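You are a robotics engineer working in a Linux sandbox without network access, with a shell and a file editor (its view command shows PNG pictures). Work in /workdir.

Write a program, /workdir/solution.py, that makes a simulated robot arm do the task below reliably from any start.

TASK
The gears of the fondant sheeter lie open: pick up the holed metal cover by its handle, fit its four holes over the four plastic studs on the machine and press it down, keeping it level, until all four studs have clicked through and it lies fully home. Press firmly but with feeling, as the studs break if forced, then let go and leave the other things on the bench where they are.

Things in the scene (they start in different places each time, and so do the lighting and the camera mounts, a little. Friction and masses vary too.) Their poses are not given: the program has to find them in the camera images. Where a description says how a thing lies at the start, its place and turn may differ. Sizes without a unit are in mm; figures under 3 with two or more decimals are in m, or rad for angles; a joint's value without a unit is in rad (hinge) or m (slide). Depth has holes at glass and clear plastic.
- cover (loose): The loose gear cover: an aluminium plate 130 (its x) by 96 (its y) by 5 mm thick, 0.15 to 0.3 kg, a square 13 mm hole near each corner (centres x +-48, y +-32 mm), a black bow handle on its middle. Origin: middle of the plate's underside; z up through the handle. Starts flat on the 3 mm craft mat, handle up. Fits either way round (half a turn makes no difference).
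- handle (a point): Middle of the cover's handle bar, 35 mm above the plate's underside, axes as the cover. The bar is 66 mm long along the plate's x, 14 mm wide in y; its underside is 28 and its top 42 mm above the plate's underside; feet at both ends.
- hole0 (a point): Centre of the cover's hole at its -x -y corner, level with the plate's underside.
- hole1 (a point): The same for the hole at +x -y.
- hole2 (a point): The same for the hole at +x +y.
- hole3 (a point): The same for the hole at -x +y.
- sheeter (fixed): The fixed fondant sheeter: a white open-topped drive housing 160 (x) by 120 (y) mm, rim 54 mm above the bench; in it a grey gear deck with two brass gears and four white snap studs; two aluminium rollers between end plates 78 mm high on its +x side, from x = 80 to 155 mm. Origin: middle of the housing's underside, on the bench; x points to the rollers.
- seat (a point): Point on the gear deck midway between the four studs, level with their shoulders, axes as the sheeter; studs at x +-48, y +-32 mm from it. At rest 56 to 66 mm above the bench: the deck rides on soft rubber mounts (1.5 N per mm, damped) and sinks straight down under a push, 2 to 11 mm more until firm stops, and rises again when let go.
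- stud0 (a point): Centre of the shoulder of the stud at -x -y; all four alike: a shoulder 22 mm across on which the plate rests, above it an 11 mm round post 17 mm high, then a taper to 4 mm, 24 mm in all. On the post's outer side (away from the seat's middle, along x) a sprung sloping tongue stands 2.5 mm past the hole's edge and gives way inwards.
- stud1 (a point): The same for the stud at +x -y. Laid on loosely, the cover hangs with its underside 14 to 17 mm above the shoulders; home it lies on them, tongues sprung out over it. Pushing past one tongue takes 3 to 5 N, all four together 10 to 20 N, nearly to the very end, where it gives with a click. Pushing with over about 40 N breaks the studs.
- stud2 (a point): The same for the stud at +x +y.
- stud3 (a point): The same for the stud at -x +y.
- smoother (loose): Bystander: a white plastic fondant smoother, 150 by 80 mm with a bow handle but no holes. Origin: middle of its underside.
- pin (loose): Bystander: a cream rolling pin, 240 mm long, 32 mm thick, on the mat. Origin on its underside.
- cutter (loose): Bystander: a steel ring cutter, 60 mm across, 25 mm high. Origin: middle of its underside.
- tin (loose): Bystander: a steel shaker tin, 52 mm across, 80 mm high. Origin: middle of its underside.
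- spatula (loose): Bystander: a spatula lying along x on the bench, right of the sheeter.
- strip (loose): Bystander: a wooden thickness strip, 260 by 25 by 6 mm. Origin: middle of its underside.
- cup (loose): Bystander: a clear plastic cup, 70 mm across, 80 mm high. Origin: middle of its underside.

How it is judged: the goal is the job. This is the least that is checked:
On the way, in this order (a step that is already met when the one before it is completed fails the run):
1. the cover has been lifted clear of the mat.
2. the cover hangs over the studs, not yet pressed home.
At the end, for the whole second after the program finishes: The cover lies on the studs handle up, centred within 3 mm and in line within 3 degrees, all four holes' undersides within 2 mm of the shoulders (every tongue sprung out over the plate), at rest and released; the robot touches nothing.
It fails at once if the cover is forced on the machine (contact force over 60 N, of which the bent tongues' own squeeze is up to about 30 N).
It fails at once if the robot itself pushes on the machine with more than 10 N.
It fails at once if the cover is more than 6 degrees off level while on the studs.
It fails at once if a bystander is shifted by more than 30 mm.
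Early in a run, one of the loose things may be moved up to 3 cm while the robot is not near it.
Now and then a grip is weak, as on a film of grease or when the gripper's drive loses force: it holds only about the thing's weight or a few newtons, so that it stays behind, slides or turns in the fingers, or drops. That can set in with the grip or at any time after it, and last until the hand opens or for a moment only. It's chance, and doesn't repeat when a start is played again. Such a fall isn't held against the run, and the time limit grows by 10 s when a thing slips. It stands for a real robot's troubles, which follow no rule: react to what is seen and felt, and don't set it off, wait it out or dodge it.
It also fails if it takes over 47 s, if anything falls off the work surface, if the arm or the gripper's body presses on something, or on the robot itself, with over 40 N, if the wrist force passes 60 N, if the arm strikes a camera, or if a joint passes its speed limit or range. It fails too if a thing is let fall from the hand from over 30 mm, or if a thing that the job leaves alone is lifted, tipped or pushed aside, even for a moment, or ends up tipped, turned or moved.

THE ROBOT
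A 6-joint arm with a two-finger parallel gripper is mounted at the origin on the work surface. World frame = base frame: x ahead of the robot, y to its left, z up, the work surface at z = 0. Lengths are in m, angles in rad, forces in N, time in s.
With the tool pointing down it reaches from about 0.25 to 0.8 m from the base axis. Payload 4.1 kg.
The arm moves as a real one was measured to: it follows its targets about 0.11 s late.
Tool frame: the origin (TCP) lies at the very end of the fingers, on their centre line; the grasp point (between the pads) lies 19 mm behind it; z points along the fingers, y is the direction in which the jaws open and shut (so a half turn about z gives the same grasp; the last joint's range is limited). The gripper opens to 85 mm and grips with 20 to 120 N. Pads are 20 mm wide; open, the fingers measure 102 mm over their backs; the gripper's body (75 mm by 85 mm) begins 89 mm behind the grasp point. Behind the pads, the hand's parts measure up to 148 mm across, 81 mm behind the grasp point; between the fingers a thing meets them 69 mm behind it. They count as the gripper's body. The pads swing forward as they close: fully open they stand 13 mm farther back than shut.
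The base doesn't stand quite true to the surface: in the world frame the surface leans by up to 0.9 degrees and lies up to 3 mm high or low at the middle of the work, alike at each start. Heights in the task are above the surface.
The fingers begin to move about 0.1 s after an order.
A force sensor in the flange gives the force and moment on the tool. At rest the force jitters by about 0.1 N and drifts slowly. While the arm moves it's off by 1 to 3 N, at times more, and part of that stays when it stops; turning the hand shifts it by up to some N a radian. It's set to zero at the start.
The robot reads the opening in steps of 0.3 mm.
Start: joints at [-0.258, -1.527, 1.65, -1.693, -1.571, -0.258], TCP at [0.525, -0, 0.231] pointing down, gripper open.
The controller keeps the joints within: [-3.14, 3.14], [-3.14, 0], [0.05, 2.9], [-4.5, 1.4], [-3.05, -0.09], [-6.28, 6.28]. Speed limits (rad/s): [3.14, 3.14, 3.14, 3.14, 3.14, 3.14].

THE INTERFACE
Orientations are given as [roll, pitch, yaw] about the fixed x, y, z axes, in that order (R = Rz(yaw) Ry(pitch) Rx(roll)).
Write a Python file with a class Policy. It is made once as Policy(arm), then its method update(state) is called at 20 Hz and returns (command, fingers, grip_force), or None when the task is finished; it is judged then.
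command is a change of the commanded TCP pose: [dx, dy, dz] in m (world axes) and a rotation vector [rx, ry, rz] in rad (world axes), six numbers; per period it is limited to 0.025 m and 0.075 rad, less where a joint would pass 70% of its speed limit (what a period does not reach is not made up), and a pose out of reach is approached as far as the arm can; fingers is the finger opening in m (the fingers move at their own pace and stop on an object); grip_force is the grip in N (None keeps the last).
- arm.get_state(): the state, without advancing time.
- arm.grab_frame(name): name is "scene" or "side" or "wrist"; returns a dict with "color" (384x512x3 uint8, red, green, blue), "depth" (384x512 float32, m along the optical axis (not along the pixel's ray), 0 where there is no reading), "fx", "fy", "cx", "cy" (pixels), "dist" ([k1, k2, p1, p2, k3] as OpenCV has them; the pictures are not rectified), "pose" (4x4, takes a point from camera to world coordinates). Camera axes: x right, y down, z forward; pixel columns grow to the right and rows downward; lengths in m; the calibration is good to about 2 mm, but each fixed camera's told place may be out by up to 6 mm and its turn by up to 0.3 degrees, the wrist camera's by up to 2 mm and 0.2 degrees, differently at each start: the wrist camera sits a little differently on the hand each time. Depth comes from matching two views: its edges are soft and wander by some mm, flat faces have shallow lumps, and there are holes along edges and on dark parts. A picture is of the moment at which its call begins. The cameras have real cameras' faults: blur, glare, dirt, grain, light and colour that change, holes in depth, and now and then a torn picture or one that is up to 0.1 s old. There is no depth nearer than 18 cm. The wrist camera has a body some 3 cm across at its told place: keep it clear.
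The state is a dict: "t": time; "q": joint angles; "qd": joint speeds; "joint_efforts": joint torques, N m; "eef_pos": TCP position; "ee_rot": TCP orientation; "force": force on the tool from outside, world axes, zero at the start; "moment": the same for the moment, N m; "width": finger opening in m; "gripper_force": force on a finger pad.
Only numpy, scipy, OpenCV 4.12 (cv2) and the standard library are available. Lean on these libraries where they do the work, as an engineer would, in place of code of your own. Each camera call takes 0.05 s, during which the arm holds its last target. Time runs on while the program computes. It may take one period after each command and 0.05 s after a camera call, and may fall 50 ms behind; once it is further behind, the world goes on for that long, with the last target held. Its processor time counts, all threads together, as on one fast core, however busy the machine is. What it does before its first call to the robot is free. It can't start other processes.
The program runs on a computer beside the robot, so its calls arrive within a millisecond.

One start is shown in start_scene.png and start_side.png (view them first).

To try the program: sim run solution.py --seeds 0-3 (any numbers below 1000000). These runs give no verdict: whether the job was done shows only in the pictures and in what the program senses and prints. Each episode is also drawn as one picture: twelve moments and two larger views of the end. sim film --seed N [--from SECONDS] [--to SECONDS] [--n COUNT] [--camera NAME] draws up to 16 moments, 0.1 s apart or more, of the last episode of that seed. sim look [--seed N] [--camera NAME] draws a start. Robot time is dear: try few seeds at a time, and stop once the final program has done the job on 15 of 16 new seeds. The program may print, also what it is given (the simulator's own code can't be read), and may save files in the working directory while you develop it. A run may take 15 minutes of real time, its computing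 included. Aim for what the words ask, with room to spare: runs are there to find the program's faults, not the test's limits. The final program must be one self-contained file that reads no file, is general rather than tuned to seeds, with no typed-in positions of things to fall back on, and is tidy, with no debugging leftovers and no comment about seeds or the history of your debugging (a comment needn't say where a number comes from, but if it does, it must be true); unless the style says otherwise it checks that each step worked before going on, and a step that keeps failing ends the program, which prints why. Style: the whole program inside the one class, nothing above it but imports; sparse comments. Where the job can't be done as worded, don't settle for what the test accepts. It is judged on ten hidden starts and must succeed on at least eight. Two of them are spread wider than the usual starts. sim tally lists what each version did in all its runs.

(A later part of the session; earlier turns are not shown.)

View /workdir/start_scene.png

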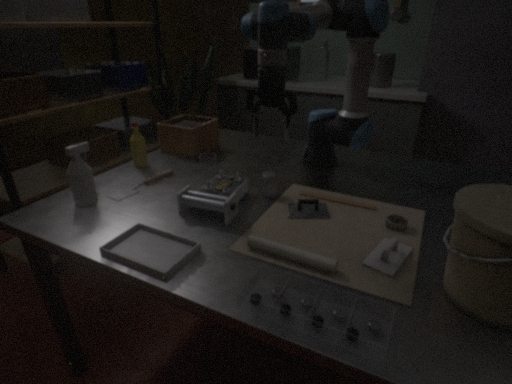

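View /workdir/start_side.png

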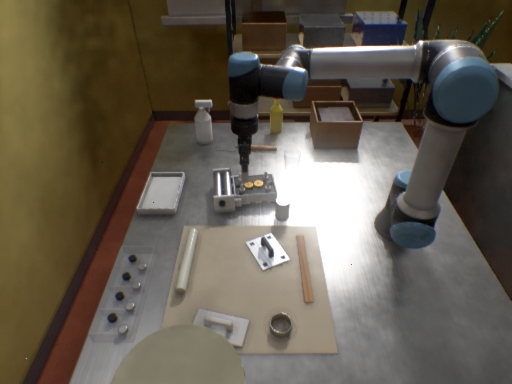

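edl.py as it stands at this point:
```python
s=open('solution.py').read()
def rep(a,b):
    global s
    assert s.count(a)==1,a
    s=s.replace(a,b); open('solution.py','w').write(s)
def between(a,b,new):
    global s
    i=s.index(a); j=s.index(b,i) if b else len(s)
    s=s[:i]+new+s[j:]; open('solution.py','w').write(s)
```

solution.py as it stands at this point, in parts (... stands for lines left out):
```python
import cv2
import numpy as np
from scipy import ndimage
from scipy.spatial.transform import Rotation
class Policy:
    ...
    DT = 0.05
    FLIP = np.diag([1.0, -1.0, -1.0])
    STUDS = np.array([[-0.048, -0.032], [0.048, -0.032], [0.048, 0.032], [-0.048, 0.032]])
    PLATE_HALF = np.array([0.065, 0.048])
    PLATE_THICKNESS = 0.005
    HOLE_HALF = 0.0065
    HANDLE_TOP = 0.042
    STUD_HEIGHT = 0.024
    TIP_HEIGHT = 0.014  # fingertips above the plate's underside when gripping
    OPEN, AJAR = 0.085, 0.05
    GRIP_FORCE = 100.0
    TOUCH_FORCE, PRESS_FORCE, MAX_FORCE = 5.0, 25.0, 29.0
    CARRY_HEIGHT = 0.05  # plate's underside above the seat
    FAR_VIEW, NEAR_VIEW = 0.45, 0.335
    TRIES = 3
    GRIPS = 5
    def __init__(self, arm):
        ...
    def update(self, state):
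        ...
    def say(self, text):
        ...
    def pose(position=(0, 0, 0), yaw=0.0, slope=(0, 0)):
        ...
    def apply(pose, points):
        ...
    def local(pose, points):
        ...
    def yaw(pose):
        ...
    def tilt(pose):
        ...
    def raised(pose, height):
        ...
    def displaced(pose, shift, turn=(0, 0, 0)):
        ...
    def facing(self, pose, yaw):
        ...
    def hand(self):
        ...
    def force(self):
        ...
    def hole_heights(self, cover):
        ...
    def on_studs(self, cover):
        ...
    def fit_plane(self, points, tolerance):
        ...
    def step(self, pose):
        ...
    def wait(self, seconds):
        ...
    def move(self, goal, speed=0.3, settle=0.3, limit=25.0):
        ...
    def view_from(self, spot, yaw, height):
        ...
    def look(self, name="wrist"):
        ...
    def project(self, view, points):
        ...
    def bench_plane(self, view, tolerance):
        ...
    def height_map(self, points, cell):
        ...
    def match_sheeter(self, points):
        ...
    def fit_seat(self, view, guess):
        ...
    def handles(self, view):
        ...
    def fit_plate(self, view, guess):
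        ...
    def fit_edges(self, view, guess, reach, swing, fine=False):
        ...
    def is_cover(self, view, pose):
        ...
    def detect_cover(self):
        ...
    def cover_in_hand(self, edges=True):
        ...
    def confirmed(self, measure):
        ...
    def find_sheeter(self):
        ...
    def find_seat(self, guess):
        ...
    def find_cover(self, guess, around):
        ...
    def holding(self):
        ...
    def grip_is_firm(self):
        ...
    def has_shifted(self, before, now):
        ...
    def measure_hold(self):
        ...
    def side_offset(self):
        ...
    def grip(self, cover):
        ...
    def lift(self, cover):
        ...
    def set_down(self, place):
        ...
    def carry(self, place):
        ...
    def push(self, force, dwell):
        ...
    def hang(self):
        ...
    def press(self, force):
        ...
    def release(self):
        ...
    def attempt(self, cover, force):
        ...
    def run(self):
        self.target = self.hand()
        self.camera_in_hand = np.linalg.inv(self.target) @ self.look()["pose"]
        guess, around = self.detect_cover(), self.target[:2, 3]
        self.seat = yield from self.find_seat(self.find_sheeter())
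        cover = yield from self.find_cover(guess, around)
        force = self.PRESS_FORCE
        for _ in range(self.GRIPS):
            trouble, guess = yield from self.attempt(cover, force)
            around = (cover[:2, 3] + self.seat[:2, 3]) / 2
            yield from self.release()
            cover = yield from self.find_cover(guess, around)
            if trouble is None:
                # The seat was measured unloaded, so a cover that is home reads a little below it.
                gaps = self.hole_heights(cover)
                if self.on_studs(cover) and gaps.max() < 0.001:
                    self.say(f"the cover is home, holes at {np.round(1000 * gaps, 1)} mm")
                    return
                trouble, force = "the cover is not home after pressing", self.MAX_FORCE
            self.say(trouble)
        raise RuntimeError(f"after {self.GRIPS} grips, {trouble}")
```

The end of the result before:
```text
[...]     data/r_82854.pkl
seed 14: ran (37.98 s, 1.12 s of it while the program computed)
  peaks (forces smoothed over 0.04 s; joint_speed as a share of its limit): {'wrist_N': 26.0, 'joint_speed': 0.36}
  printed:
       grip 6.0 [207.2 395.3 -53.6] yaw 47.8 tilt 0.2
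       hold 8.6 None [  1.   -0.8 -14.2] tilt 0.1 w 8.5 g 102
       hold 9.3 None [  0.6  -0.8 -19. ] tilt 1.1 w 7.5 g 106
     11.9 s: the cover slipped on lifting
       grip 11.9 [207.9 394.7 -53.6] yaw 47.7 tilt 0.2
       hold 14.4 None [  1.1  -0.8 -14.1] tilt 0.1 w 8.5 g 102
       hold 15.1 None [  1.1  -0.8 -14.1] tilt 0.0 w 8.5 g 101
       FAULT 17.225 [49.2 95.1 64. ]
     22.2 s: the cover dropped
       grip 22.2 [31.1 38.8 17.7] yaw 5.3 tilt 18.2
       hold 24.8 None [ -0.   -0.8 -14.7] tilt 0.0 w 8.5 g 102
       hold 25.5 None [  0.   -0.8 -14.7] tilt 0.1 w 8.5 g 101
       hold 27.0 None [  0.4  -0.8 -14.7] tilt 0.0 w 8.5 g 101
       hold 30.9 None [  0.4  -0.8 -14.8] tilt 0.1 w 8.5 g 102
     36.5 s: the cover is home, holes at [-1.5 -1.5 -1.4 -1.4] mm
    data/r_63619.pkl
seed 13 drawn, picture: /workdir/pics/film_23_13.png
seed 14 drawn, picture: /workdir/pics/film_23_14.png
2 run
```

```bash
cd /workdir; cat > ed.py <<'E'
from edl import *
rep("gaps.max() < 0.001:","gaps.max() < 0:")
rep("# The seat was measured unloaded, so a cover that is home reads a little below it.","# The cover's weight sinks the deck 1 to 2 mm below where the seat was measured.")
rep('''holes at {np.round(1000 * gaps, 1)} mm''','''holes {np.round(1000 * gaps, 1)} mm from the unloaded seat''')
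E
python3 ed.py; awk 'length>118' solution.py; sed -n '1,50p;330,560p' solution.py; sim run solution.py --seeds 100-107
```

```text
import cv2
import numpy as np
from scipy import ndimage
from scipy.spatial.transform import Rotation


class Policy:
    """Fits the gear cover on the sheeter's four snap studs.

    Poses are 4x4 matrices in the world frame. The "hand" frame is the tool frame turned z up.
    Each step is a generator that yields one command per period.
    """

    DT = 0.05
    FLIP = np.diag([1.0, -1.0, -1.0])
    STUDS = np.array([[-0.048, -0.032], [0.048, -0.032], [0.048, 0.032], [-0.048, 0.032]])
    PLATE_HALF = np.array([0.065, 0.048])
    PLATE_THICKNESS = 0.005
    HOLE_HALF = 0.0065
    HANDLE_TOP = 0.042
    STUD_HEIGHT = 0.024
    TIP_HEIGHT = 0.014  # fingertips above the plate's underside when gripping
    OPEN, AJAR = 0.085, 0.05
    GRIP_FORCE = 100.0
    TOUCH_FORCE, PRESS_FORCE, MAX_FORCE = 5.0, 25.0, 29.0
    CARRY_HEIGHT = 0.05  # plate's underside above the seat
    FAR_VIEW, NEAR_VIEW = 0.45, 0.335
    TRIES = 3
    GRIPS = 5

    def __init__(self, arm):
        cv2.setNumThreads(1)
        self.arm = arm
        self.rng = np.random.default_rng(0)
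        self.rays = {}
        self.bench = np.zeros(3)  # z = bench . (x, y, 1)
        self.fingers = self.OPEN
        self.state = self.target = self.camera_in_hand = None
        self.seat = None
        self.held = None  # the cover's pose in the hand frame
        self.side_offsets = []
        self.tare = np.zeros(3)
        self.job = self.run()

    def update(self, state):
        self.state = state
        try:
            return next(self.job, None)
        except RuntimeError as reason:
            print(f"Giving up: {reason}")
            pose = self.fit_plate(view, guess)
            if pose is not None:
                pose = self.fit_plate(view, self.fit_edges(view, pose, 0.012, 15))
            if pose is not None:
                pose = self.fit_edges(view, pose, 0.003, 2, fine=True)
                if self.is_cover(view, pose):
                    return pose
        return None

    def cover_in_hand(self, edges=True):
        """The cover's pose in the hand frame, or None. Without edges only height and lean are measured."""
        view = self.look()
        hand = view["pose"] @ np.linalg.inv(self.camera_in_hand)
        pose = self.fit_plate(view, hand @ self.held)
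        if pose is None:
            return None
        if edges:
            pose = self.fit_edges(view, self.fit_edges(view, pose, 0.012, 3), 0.002, 1.5, fine=True)
        return np.linalg.inv(hand) @ pose

    def confirmed(self, measure):
        """Repeats a pose measurement until two pictures agree, else gives None."""
        earlier = []
        for _ in range(4):
            pose = measure()
            if pose is None:
                continue
            for other in earlier:
                other = self.facing(other, self.yaw(pose))
                shift = other[:3, 3] - pose[:3, 3]
                turn = Rotation.from_matrix(other[:3, :3] @ pose[:3, :3].T).as_rotvec()
                if np.linalg.norm(shift) < 0.0015 and np.linalg.norm(turn) < 0.03:
                    return self.displaced(pose, shift / 2, turn / 2)
            earlier.append(pose)
        return None

    # ---- finding things ----

    def find_sheeter(self):
        points = []
        for _ in range(self.TRIES):
            for name in ("side", "scene"):
                view = self.look(name)
                plane = self.bench_plane(view, 0.004)
                view["points"][:, 2] -= view["points"][:, :2] @ plane[:2] + plane[2]
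                points.append(view["points"])
            sheeter = self.match_sheeter(np.vstack(points))
            if sheeter is not None:
                return sheeter
        raise RuntimeError("the sheeter is not in sight")

    def find_seat(self, guess):
        for _ in range(self.TRIES):
            yield from self.view_from(guess[:2, 3], self.yaw(self.facing(guess, 0)), self.FAR_VIEW)
            view = self.look()
            self.bench = self.bench_plane(view, 0.0005)
            closer = self.match_sheeter(view["points"])
            guess = self.facing(guess if closer is None else closer, 0)
            yield from self.view_from(guess[:2, 3], self.yaw(guess), self.NEAR_VIEW)
            seat = self.confirmed(lambda: self.fit_seat(self.look(), guess))
            if seat is not None:
                return seat
        raise RuntimeError("the four studs could not be made out")

    def find_cover(self, guess, around):
        """Measures the cover from close above the guess; failing that, searches from high up."""
        seat = self.seat[:2, 3]
        search = [around, seat, 2 * around - seat, around + [0.1, 0], around - [0.08, 0]]
        for _ in range(2 * len(search) + 1):
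            if guess is not None:
                guess = self.facing(guess, self.yaw(self.seat))
                height = self.NEAR_VIEW + max(0, guess[2, 3] - self.seat[2, 3])
                yield from self.view_from(guess[:2, 3], self.yaw(guess), height)
                cover = self.confirmed(self.detect_cover)
                if cover is not None and np.linalg.norm(cover[:2, 3] - guess[:2, 3]) < 0.035:
                    return self.facing(cover, self.yaw(guess))
                guess = cover
            elif search:
                yield from self.view_from(search.pop(0), 0, self.FAR_VIEW)
                guess = self.detect_cover()
        raise RuntimeError("no cover lying handle up could be found")

    # ---- handling the cover ----

    def holding(self):
        return 0.004 < self.state["width"] < 0.016

    def grip_is_firm(self):
        return self.holding() and self.state["gripper_force"] > self.GRIP_FORCE / 2

    def has_shifted(self, before, now):
        change = np.linalg.inv(before) @ now
        return abs(change[2, 3]) > 0.0025 or self.tilt(change) > 2

    def measure_hold(self):
        """Updates the cover's pose in the hand; the flat pads leave it no roll or yaw."""
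        pose = self.confirmed(self.cover_in_hand) if self.holding() else None
        if pose is not None:
            self.side_offsets.append(pose[1, 3])
            self.held = self.pose([pose[0, 3], self.side_offset(), pose[2, 3]], 0, [pose[2, 0] / pose[0, 0], 0])

    def side_offset(self):
        """The pads centre the handle, so any sideways offset seen is the camera's own fixed error."""
        return np.clip(np.median(self.side_offsets or [0]), -0.003, 0.003)

    def grip(self, cover):
        if self.tilt(cover) > 50:
            raise RuntimeError("the cover stands too steeply to be gripped")
        self.held = self.pose([0, self.side_offset(), -self.TIP_HEIGHT])
        grasp = cover @ np.linalg.inv(self.held)
        self.fingers = self.AJAR
        if not ((yield from self.move(self.raised(grasp, 0.045), settle=0.1))
                and (yield from self.move(grasp, 0.1, 0.2, limit=8))):
            return False
        self.tare = np.array(self.state["force"])
        self.fingers = 0.0
        yield from self.wait(0.7)
        self.measure_hold()
        return self.grip_is_firm()

    def lift(self, cover):
        """Lifts the cover a little, and sets it back if it does not come along firmly."""
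        before = self.held
        yield from self.move(self.displaced(self.target, [0, 0, 0.015]), 0.1, 0.2)
        self.measure_hold()
        if self.grip_is_firm() and not self.has_shifted(before, self.held):
            return True
        if self.holding():
            yield from self.set_down(cover)
        return False

    def set_down(self, place):
        gap = (self.target @ self.held)[2, 3] - place[2, 3]
        yield from self.move(self.displaced(self.target, [0, 0, -max(gap, 0)]), 0.1, 0.2, limit=10)

    def carry(self, place):
        """Carries the cover, above the studs' tips, to hang level over a place."""
        height = self.seat[2, 3] + self.CARRY_HEIGHT
        climb = self.CARRY_HEIGHT - self.hole_heights(self.target @ self.held).min()
        goal = self.raised(place, height - place[2, 3]) @ np.linalg.inv(self.held)
        return ((yield from self.move(self.displaced(self.target, [0, 0, climb]), 0.2, 0))
                and self.holding() and (yield from self.move(goal)) and self.holding())

    def push(self, force, dwell):
        """Feeds the cover down, yielding sideways, until it has borne force for dwell seconds.

        Returns False if it slips in the fingers or never meets that force.
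        """
        borne = 0.0
        for tick in range(round(8 / self.DT)):
            load = self.force() @ self.seat[:3, :3]
            borne = borne + self.DT if load[2] > force else 0.0
            if borne > dwell:
                return True
            if not self.holding() or self.hole_heights(self.hand() @ self.held).mean() < -0.02:
                return False
            if tick % 3 == 0:
                now = self.cover_in_hand(edges=False)
                if now is not None and self.has_shifted(self.held, now):
                    return False
            sideways = np.clip(0.00025 * (load[:2] - np.clip(load[:2], -2, 2)), -0.002, 0.002)
            down = np.clip(0.0005 * (max(force, self.PRESS_FORCE) + 1.5 - load[2]), -0.008, 0.008)
            yield self.step(self.displaced(self.target, self.seat[:3, :3] @ [*sideways, -down] * self.DT))
        return False

    def hang(self):
        """Lowers the cover until it rests on the tongues with a stud in every hole."""
        self.measure_hold()
        for _ in range(self.TRIES):
            above = self.raised(self.seat, self.STUD_HEIGHT + 0.003) @ np.linalg.inv(self.held)
            yield from self.move(above, 0.1)
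            self.tare = np.array(self.state["force"])
            yield from self.push(self.TOUCH_FORCE, 0)
            yield from self.wait(0.2)
            if not self.holding():
                return False
            self.measure_hold()
            if self.on_studs(self.hand() @ self.held):
                return True
        return False

    def press(self, force):
        """Levels the hanging cover, presses it through the clicks onto the stops, and eases off."""
        level = self.raised(self.seat, self.hole_heights(self.target @ self.held).mean())
        level[:2, 3] = (self.target @ self.held)[:2, 3]
        yield from self.move(level @ np.linalg.inv(self.held), 0.01, 0, limit=15)
        pressed = yield from self.push(force, 0.3)
        for _ in range(round(1.5 / self.DT)):
            if self.force()[2] < self.TOUCH_FORCE:
                break
            yield self.step(self.displaced(self.target, 0.012 * self.DT * self.seat[:3, 2]))
        return pressed

    def release(self):
        self.fingers = self.AJAR
        yield from self.wait(0.5)
        for _ in range(round(2 / self.DT)):
            if self.state["width"] > self.AJAR - 0.01:
                break
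            yield self.step(self.target)
        else:
            raise RuntimeError("the fingers do not open")
        yield from self.move(self.raised(self.target, 0.055), settle=0)
        self.fingers = self.OPEN

    def attempt(self, cover, force):
        """Takes the job as far as one grip allows. Returns the trouble, if any, and where the cover should be."""
        if not (yield from self.grip(cover)):
            return "no firm grip on the handle", cover
        if not self.on_studs(cover):
            if not (yield from self.lift(cover)):
                return "the cover slipped on lifting", cover
            lifted = self.held
            if not ((yield from self.carry(self.seat)) and (yield from self.hang())):
                yield from self.wait(0.3)
                if not self.holding():
                    return "the cover dropped", None
                yield from self.carry(cover)
                yield from self.set_down(cover)
                return "the cover would not go over the studs", cover
            if self.has_shifted(lifted, self.held) or not self.grip_is_firm():
                return "the cover slipped on the way", self.seat
        if not (yield from self.press(force)):
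            return "the cover slipped under the press", self.seat
        return None, self.seat

    def run(self):
        self.target = self.hand()
        self.camera_in_hand = np.linalg.inv(self.target) @ self.look()["pose"]
        guess, around = self.detect_cover(), self.target[:2, 3]
        self.seat = yield from self.find_seat(self.find_sheeter())
seed 100: ran (25.22 s, 0.57 s of it while the program computed)
  peaks (forces smoothed over 0.04 s; joint_speed as a share of its limit): {'wrist_N': 23.98, 'joint_speed': 0.24}
  printed:
     23.8 s: the cover is home, holes [-2.1 -2.2 -2.2 -2. ] mm from the unloaded seat
seed 101: ran (22.78 s, 0.38 s of it while the program computed)
  peaks (forces smoothed over 0.04 s; joint_speed as a share of its limit): {'wrist_N': 25.89, 'joint_speed': 0.26}
  printed:
     21.4 s: the cover is home, holes [-1.4 -1.3 -1.3 -1.3] mm from the unloaded seat
seed 102: ran (24.12 s, 0.57 s of it while the program computed)
  peaks (forces smoothed over 0.04 s; joint_speed as a share of its limit): {'wrist_N': 25.08, 'joint_speed': 0.22}
  printed:
     22.6 s: the cover is home, holes [-1.5 -1.4 -1.3 -1.5] mm from the unloaded seat
seed 103: ran (24.21 s, 0.66 s of it while the program computed)
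  peaks (forces smoothed over 0.04 s; joint_speed as a share of its limit): {'wrist_N': 25.56, 'joint_speed': 0.4}
  printed:
     22.7 s: the cover is home, holes [-1.3 -1.3 -1.3 -1.3] mm from the unloaded seat
seed 104: ran (23.99 s, 0.64 s of it while the program computed)
  peaks (forces smoothed over 0.04 s; joint_speed as a share of its limit): {'wrist_N': 24.97, 'joint_speed': 0.25}
  printed:
     22.5 s: the cover is home, holes [-1.4 -1.3 -1.3 -1.4] mm from the unloaded seat
seed 105: ran (29.19 s, 0.69 s of it while the program computed)
  peaks (forces smoothed over 0.04 s; joint_speed as a share of its limit): {'wrist_N': 25.93, 'joint_speed': 0.44}
  printed:
     11.6 s: the cover slipped on lifting
     27.7 s: the cover is home, holes [-1.7 -1.6 -1.6 -1.6] mm from the unloaded seat
seed 106: ran (22.71 s, 0.61 s of it while the program computed)
  peaks (forces smoothed over 0.04 s; joint_speed as a share of its limit): {'wrist_N': 23.26, 'joint_speed': 0.21}
  printed:
     21.2 s: the cover is home, holes [-1.8 -1.8 -1.8 -1.8] mm from the unloaded seat
seed 107: ran (22.75 s, 0.5 s of it while the program computed)
  peaks (forces smoothed over 0.04 s; joint_speed as a share of its limit): {'wrist_N': 26.57, 'joint_speed': 0.45}
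  printed:
     21.3 s: the cover is home, holes [-1.5 -1.4 -1.5 -1.5] mm from the unloaded seat
seed 100 drawn, picture: /workdir/pics/film_31_100.png
seed 101 drawn, picture: /workdir/pics/film_31_101.png
seed 102 drawn, picture: /workdir/pics/film_31_102.png
seed 103 drawn, picture: /workdir/pics/film_31_103.png
seed 104 drawn, picture: /workdir/pics/film_31_104.png
seed 105 drawn, picture: /workdir/pics/film_31_105.png
seed 106 drawn, picture: /workdir/pics/film_31_106.png
seed 107 drawn, picture: /workdir/pics/film_31_107.png
8 run
```

```bash
cd /workdir; sim run solution.py --seeds 108-115 | grep -v drawn; python3 -c "
import cv2,numpy as np,glob
I=[cv2.imread(sorted(glob.glob('pics/film_*_%d.png'%i))[-1]) for i in range(100,116)]
T=[np.hstack([np.vstack([a[:225,:300],a[450:675,900:]]),a[675:,150:450],a[675:,680:1100]]) for a in I]
for j in (0,1): cv2.imwrite('v%d.png'%j,np.vstack([np.hstack(T[8*j+k:8*j+k+2]) for k in range(0,8,2)]))"; sim tally
```

View /workdir/v0.png

View /workdir/v1.png

```text
seed 108: ran (23.51 s, 0.71 s of it while the program computed)
  peaks (forces smoothed over 0.04 s; joint_speed as a share of its limit): {'wrist_N': 25.85, 'joint_speed': 0.42}
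  printed:
     22.0 s: the cover is home, holes [-1.2 -1.3 -1.3 -1.2] mm from the unloaded seat
seed 109: ran (24.12 s, 0.67 s of it while the program computed)
  peaks (forces smoothed over 0.04 s; joint_speed as a share of its limit): {'wrist_N': 25.2, 'joint_speed': 0.26}
  printed:
     22.6 s: the cover is home, holes [-1.6 -1.6 -1.6 -1.6] mm from the unloaded seat
seed 110: ran (23.07 s, 0.57 s of it while the program computed)
  peaks (forces smoothed over 0.04 s; joint_speed as a share of its limit): {'wrist_N': 25.98, 'joint_speed': 0.25}
  printed:
     21.6 s: the cover is home, holes [-1.6 -1.4 -1.4 -1.5] mm from the unloaded seat
seed 111: ran (30.93 s, 0.68 s of it while the program computed)
  peaks (forces smoothed over 0.04 s; joint_speed as a share of its limit): {'wrist_N': 25.51, 'joint_speed': 0.41}
  printed:
     12.0 s: the cover slipped on lifting
     29.5 s: the cover is home, holes [-1.3 -1.4 -1.4 -1.3] mm from the unloaded seat
seed 112: ran (23.35 s, 0.55 s of it while the program computed)
  peaks (forces smoothed over 0.04 s; joint_speed as a share of its limit): {'wrist_N': 26.75, 'joint_speed': 0.59}
  printed:
     21.9 s: the cover is home, holes [-1.3 -1.1 -1.2 -1.4] mm from the unloaded seat
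seed 113: ran (24.57 s, 0.67 s of it while the program computed)
  peaks (forces smoothed over 0.04 s; joint_speed as a share of its limit): {'wrist_N': 25.58, 'joint_speed': 0.28}
  printed:
     23.1 s: the cover is home, holes [-1.9 -1.9 -2.  -1.9] mm from the unloaded seat
seed 114: ran (25.17 s, 0.72 s of it while the program computed)
  peaks (forces smoothed over 0.04 s; joint_speed as a share of its limit): {'wrist_N': 25.4, 'joint_speed': 0.33}
  printed:
     23.7 s: the cover is home, holes [-1.4 -1.5 -1.5 -1.4] mm from the unloaded seat
seed 115: ran (24.11 s, 0.71 s of it while the program computed)
  peaks (forces smoothed over 0.04 s; joint_speed as a share of its limit): {'wrist_N': 26.51, 'joint_speed': 0.32}
  printed:
     22.6 s: the cover is home, holes [-1.3 -1.4 -1.4 -1.4] mm from the unloaded seat
8 run
version 1, probe.py: 1 runs, on seeds 2; peak wrist force 0 N, highest fall 0 mm, largest shift of a thing to be left alone 0 mm
version 2, probe.py: 6 runs, on seeds 0-5; peak wrist force 1 N, highest fall 0 mm, largest shift of a thing to be left alone 0 mm
version 3, dbg.py: 3 runs, on seeds 0-2; peak wrist force 26 N, highest fall 0 mm, largest shift of a thing to be left alone 0 mm
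version 4, dbg.py: 6 runs, on seeds 3-8; peak wrist force 27 N, highest fall 0 mm, largest shift of a thing to be left alone 0 mm
version 5, dbg.py: 1 runs, on seeds 9; peak wrist force 27 N, highest fall 26 mm, largest shift of a thing to be left alone 0 mm
version 6, dbg.py: 1 runs, on seeds 10; peak wrist force 26 N, highest fall 13 mm, largest shift of a thing to be left alone 0 mm
version 7, dbg.py: 1 runs, on seeds 11; peak wrist force 12 N, highest fall 5 mm, largest shift of a thing to be left alone 0 mm
version 8, dbg.py: 1 runs, on seeds 12; peak wrist force 27 N, highest fall 0 mm, largest shift of a thing to be left alone 0 mm
version 9, dbg.py: 1 runs, on seeds 11; peak wrist force 27 N, highest fall 12 mm, largest shift of a thing to be left alone 0 mm
version 10, dbg.py: 2 runs, on seeds 13-14; peak wrist force 26 N, highest fall 16 mm, largest shift of a thing to be left alone 0 mm
version 11, solution.py as it stands: 16 runs, on seeds 100-115; peak wrist force 27 N, highest fall 0 mm, largest shift of a thing to be left alone 0 mm
```

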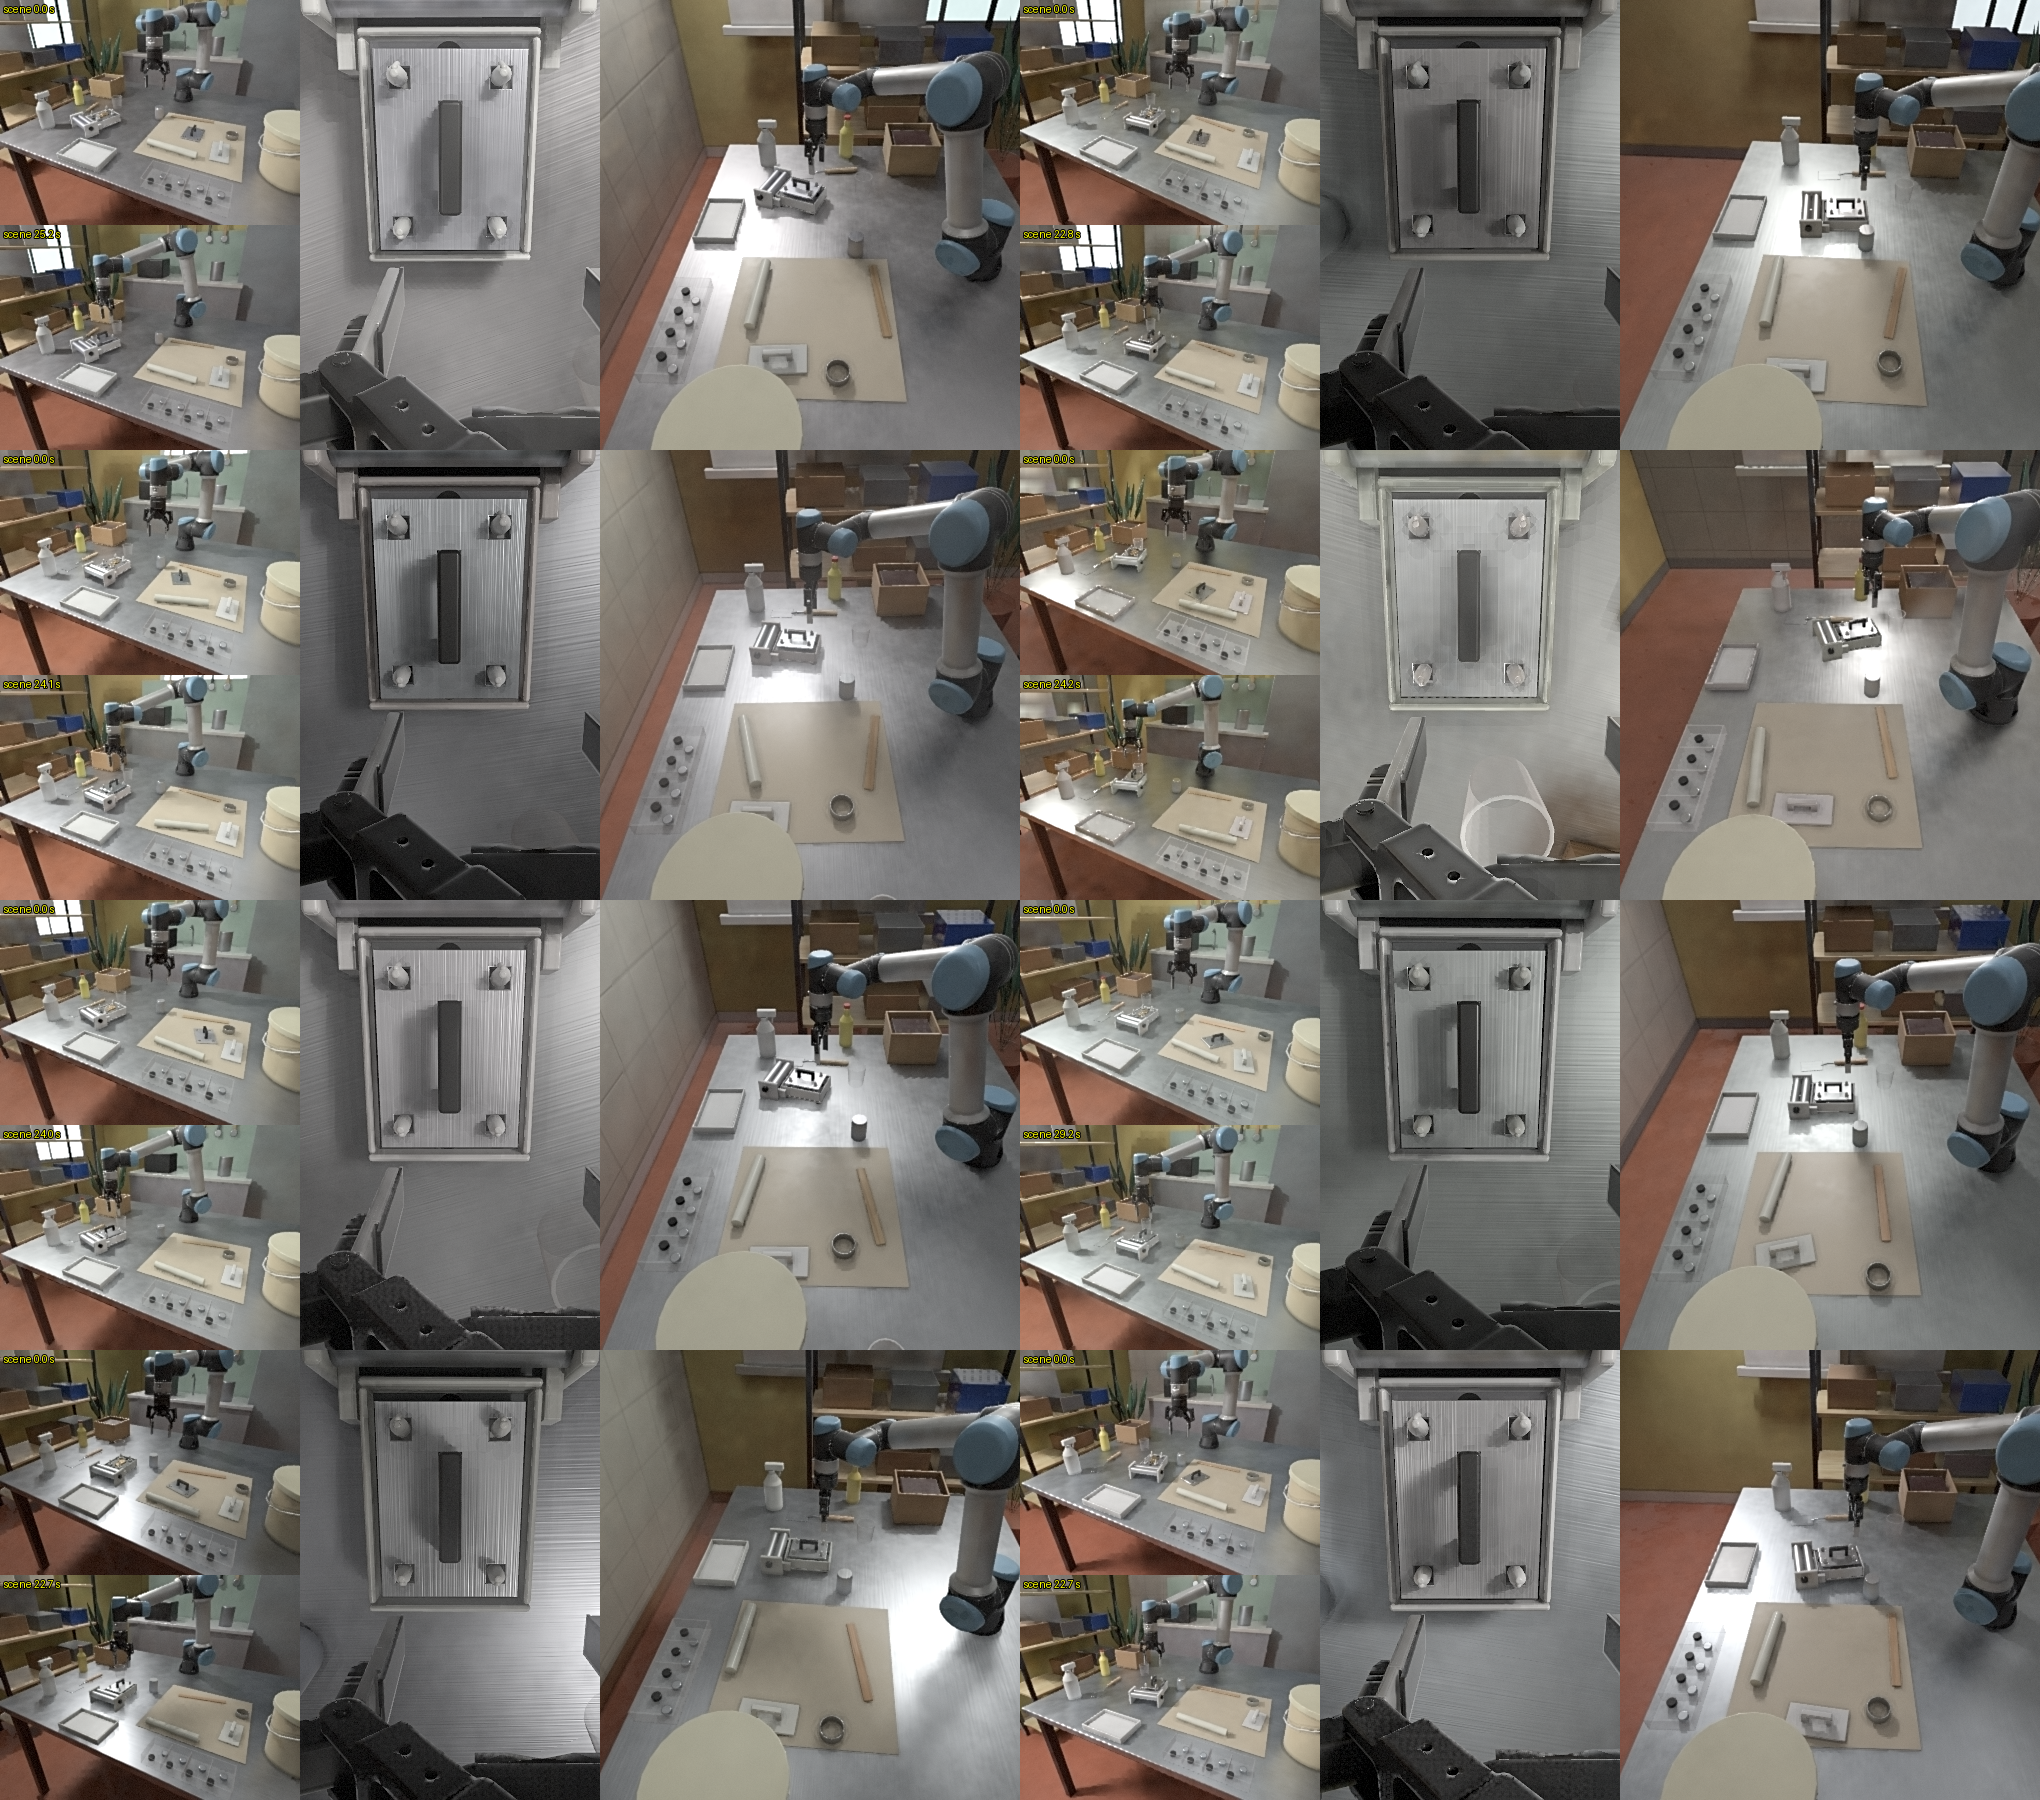

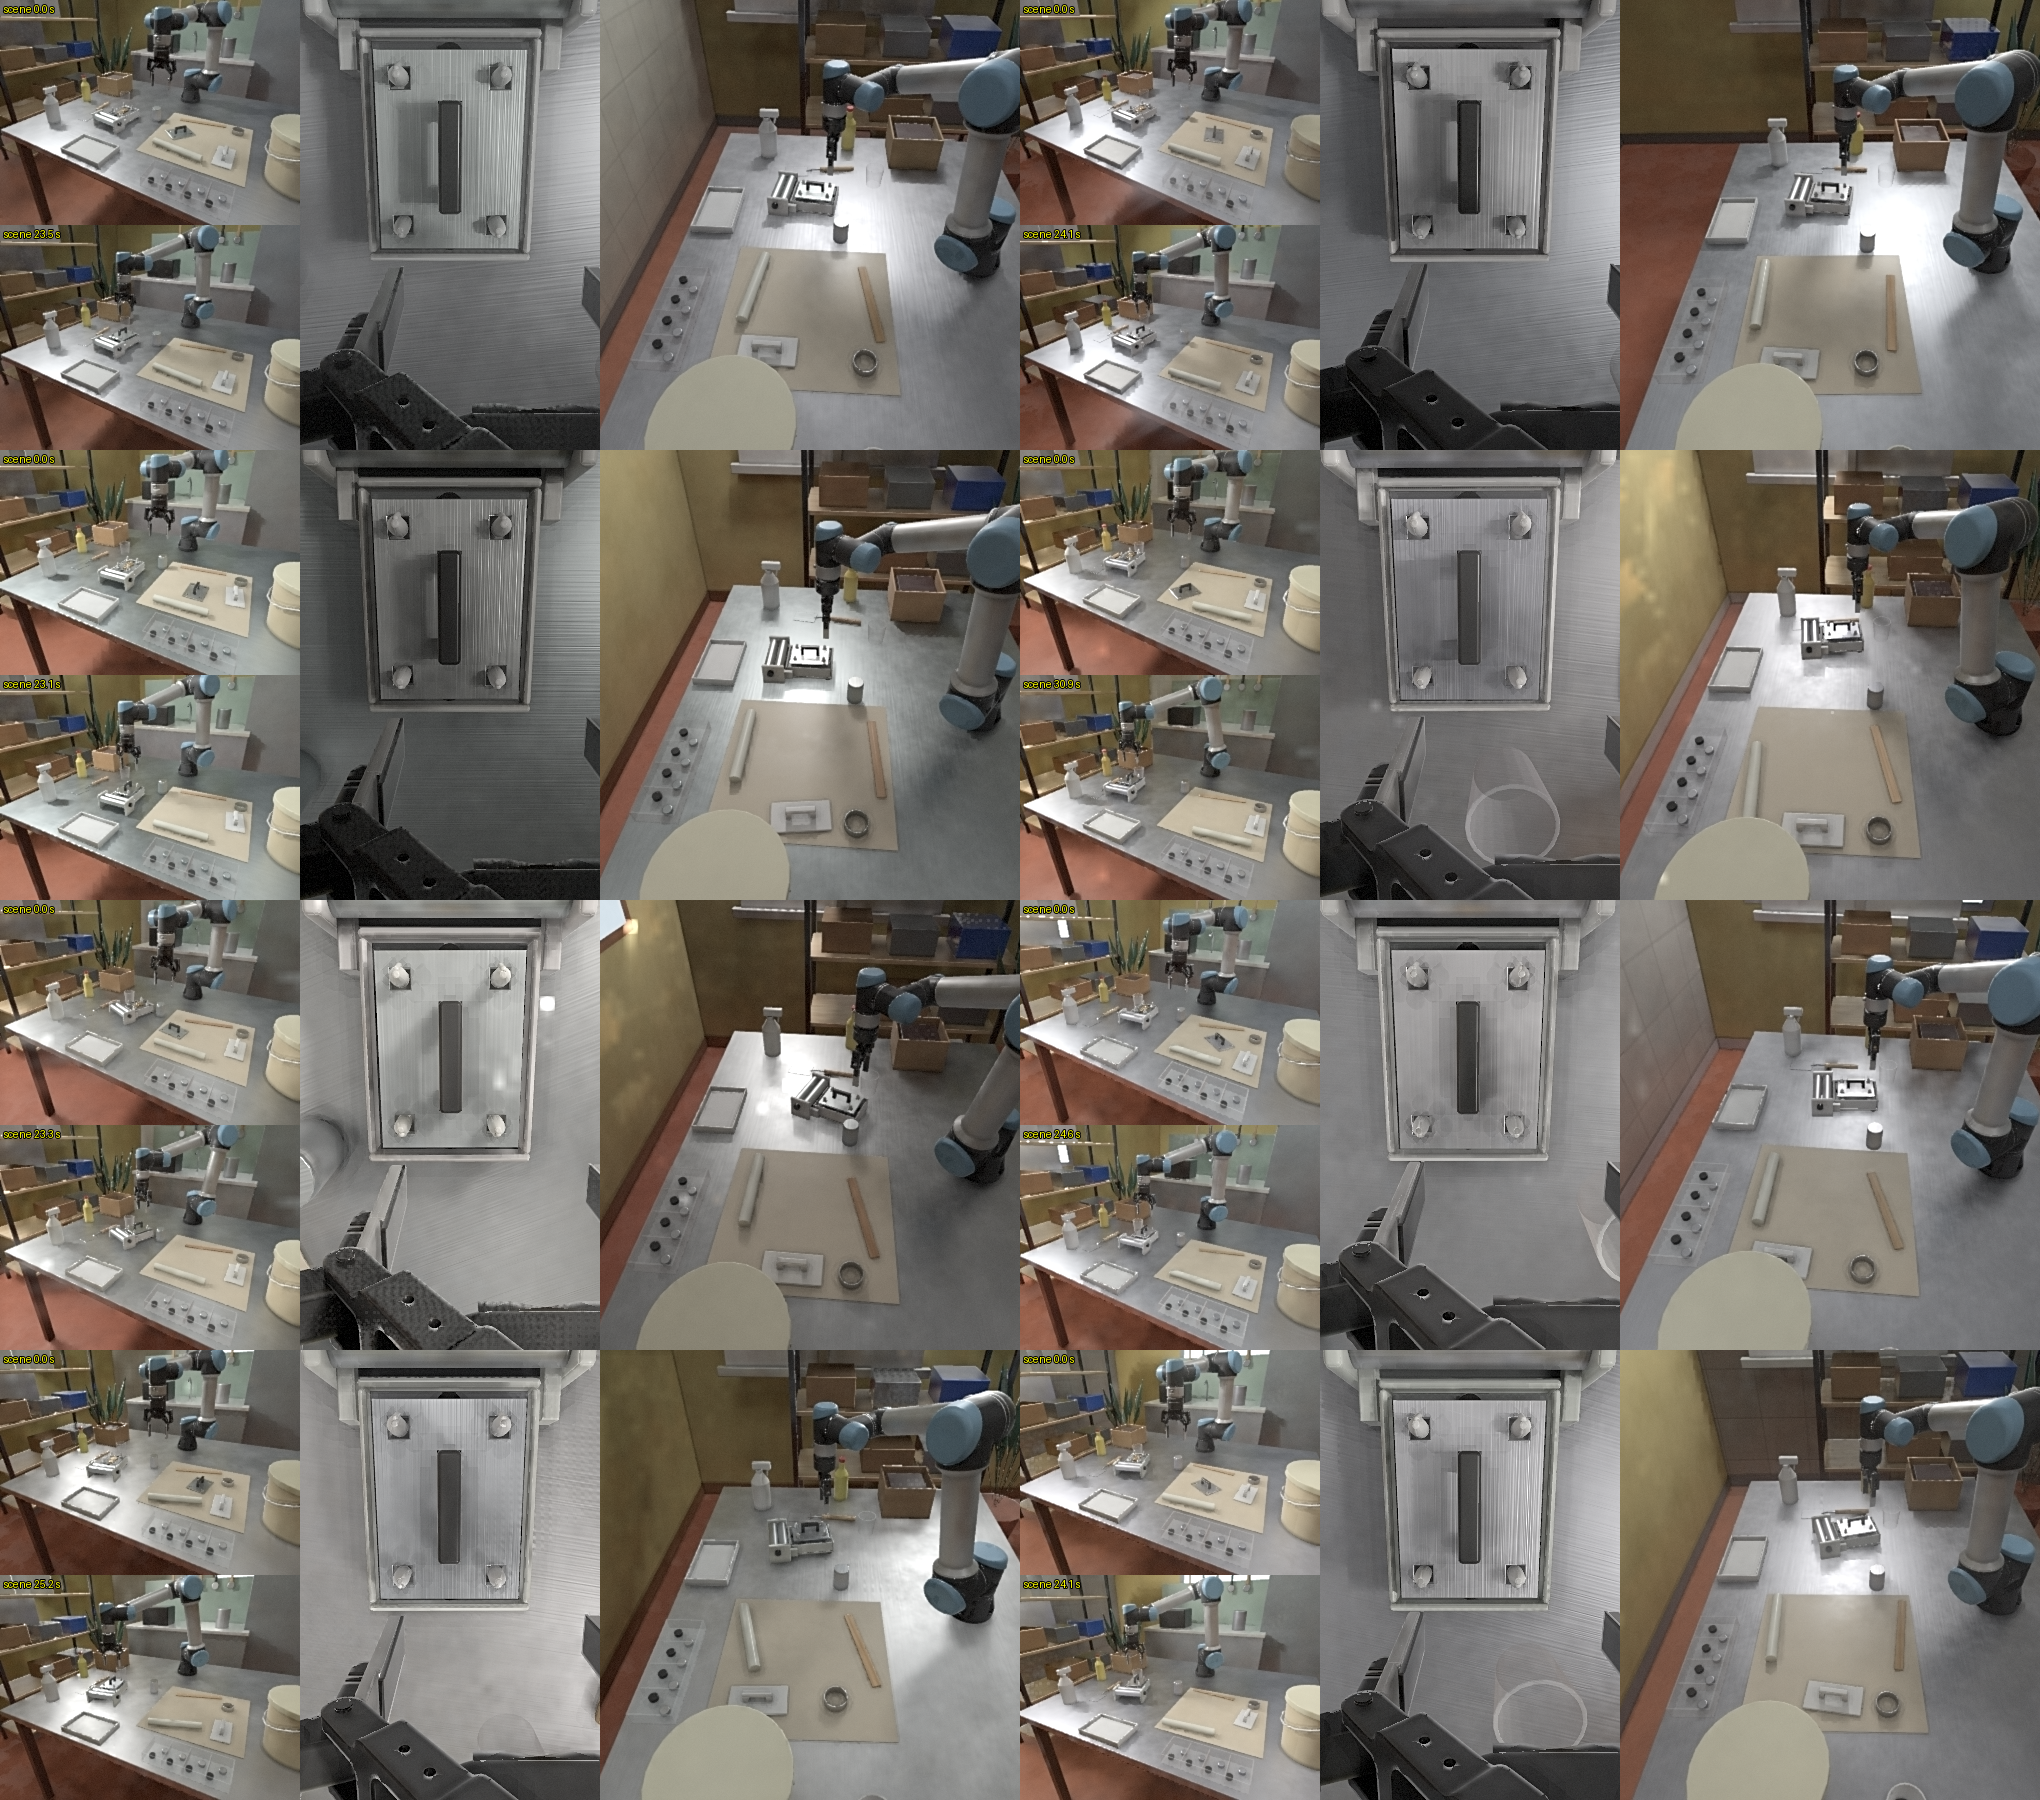

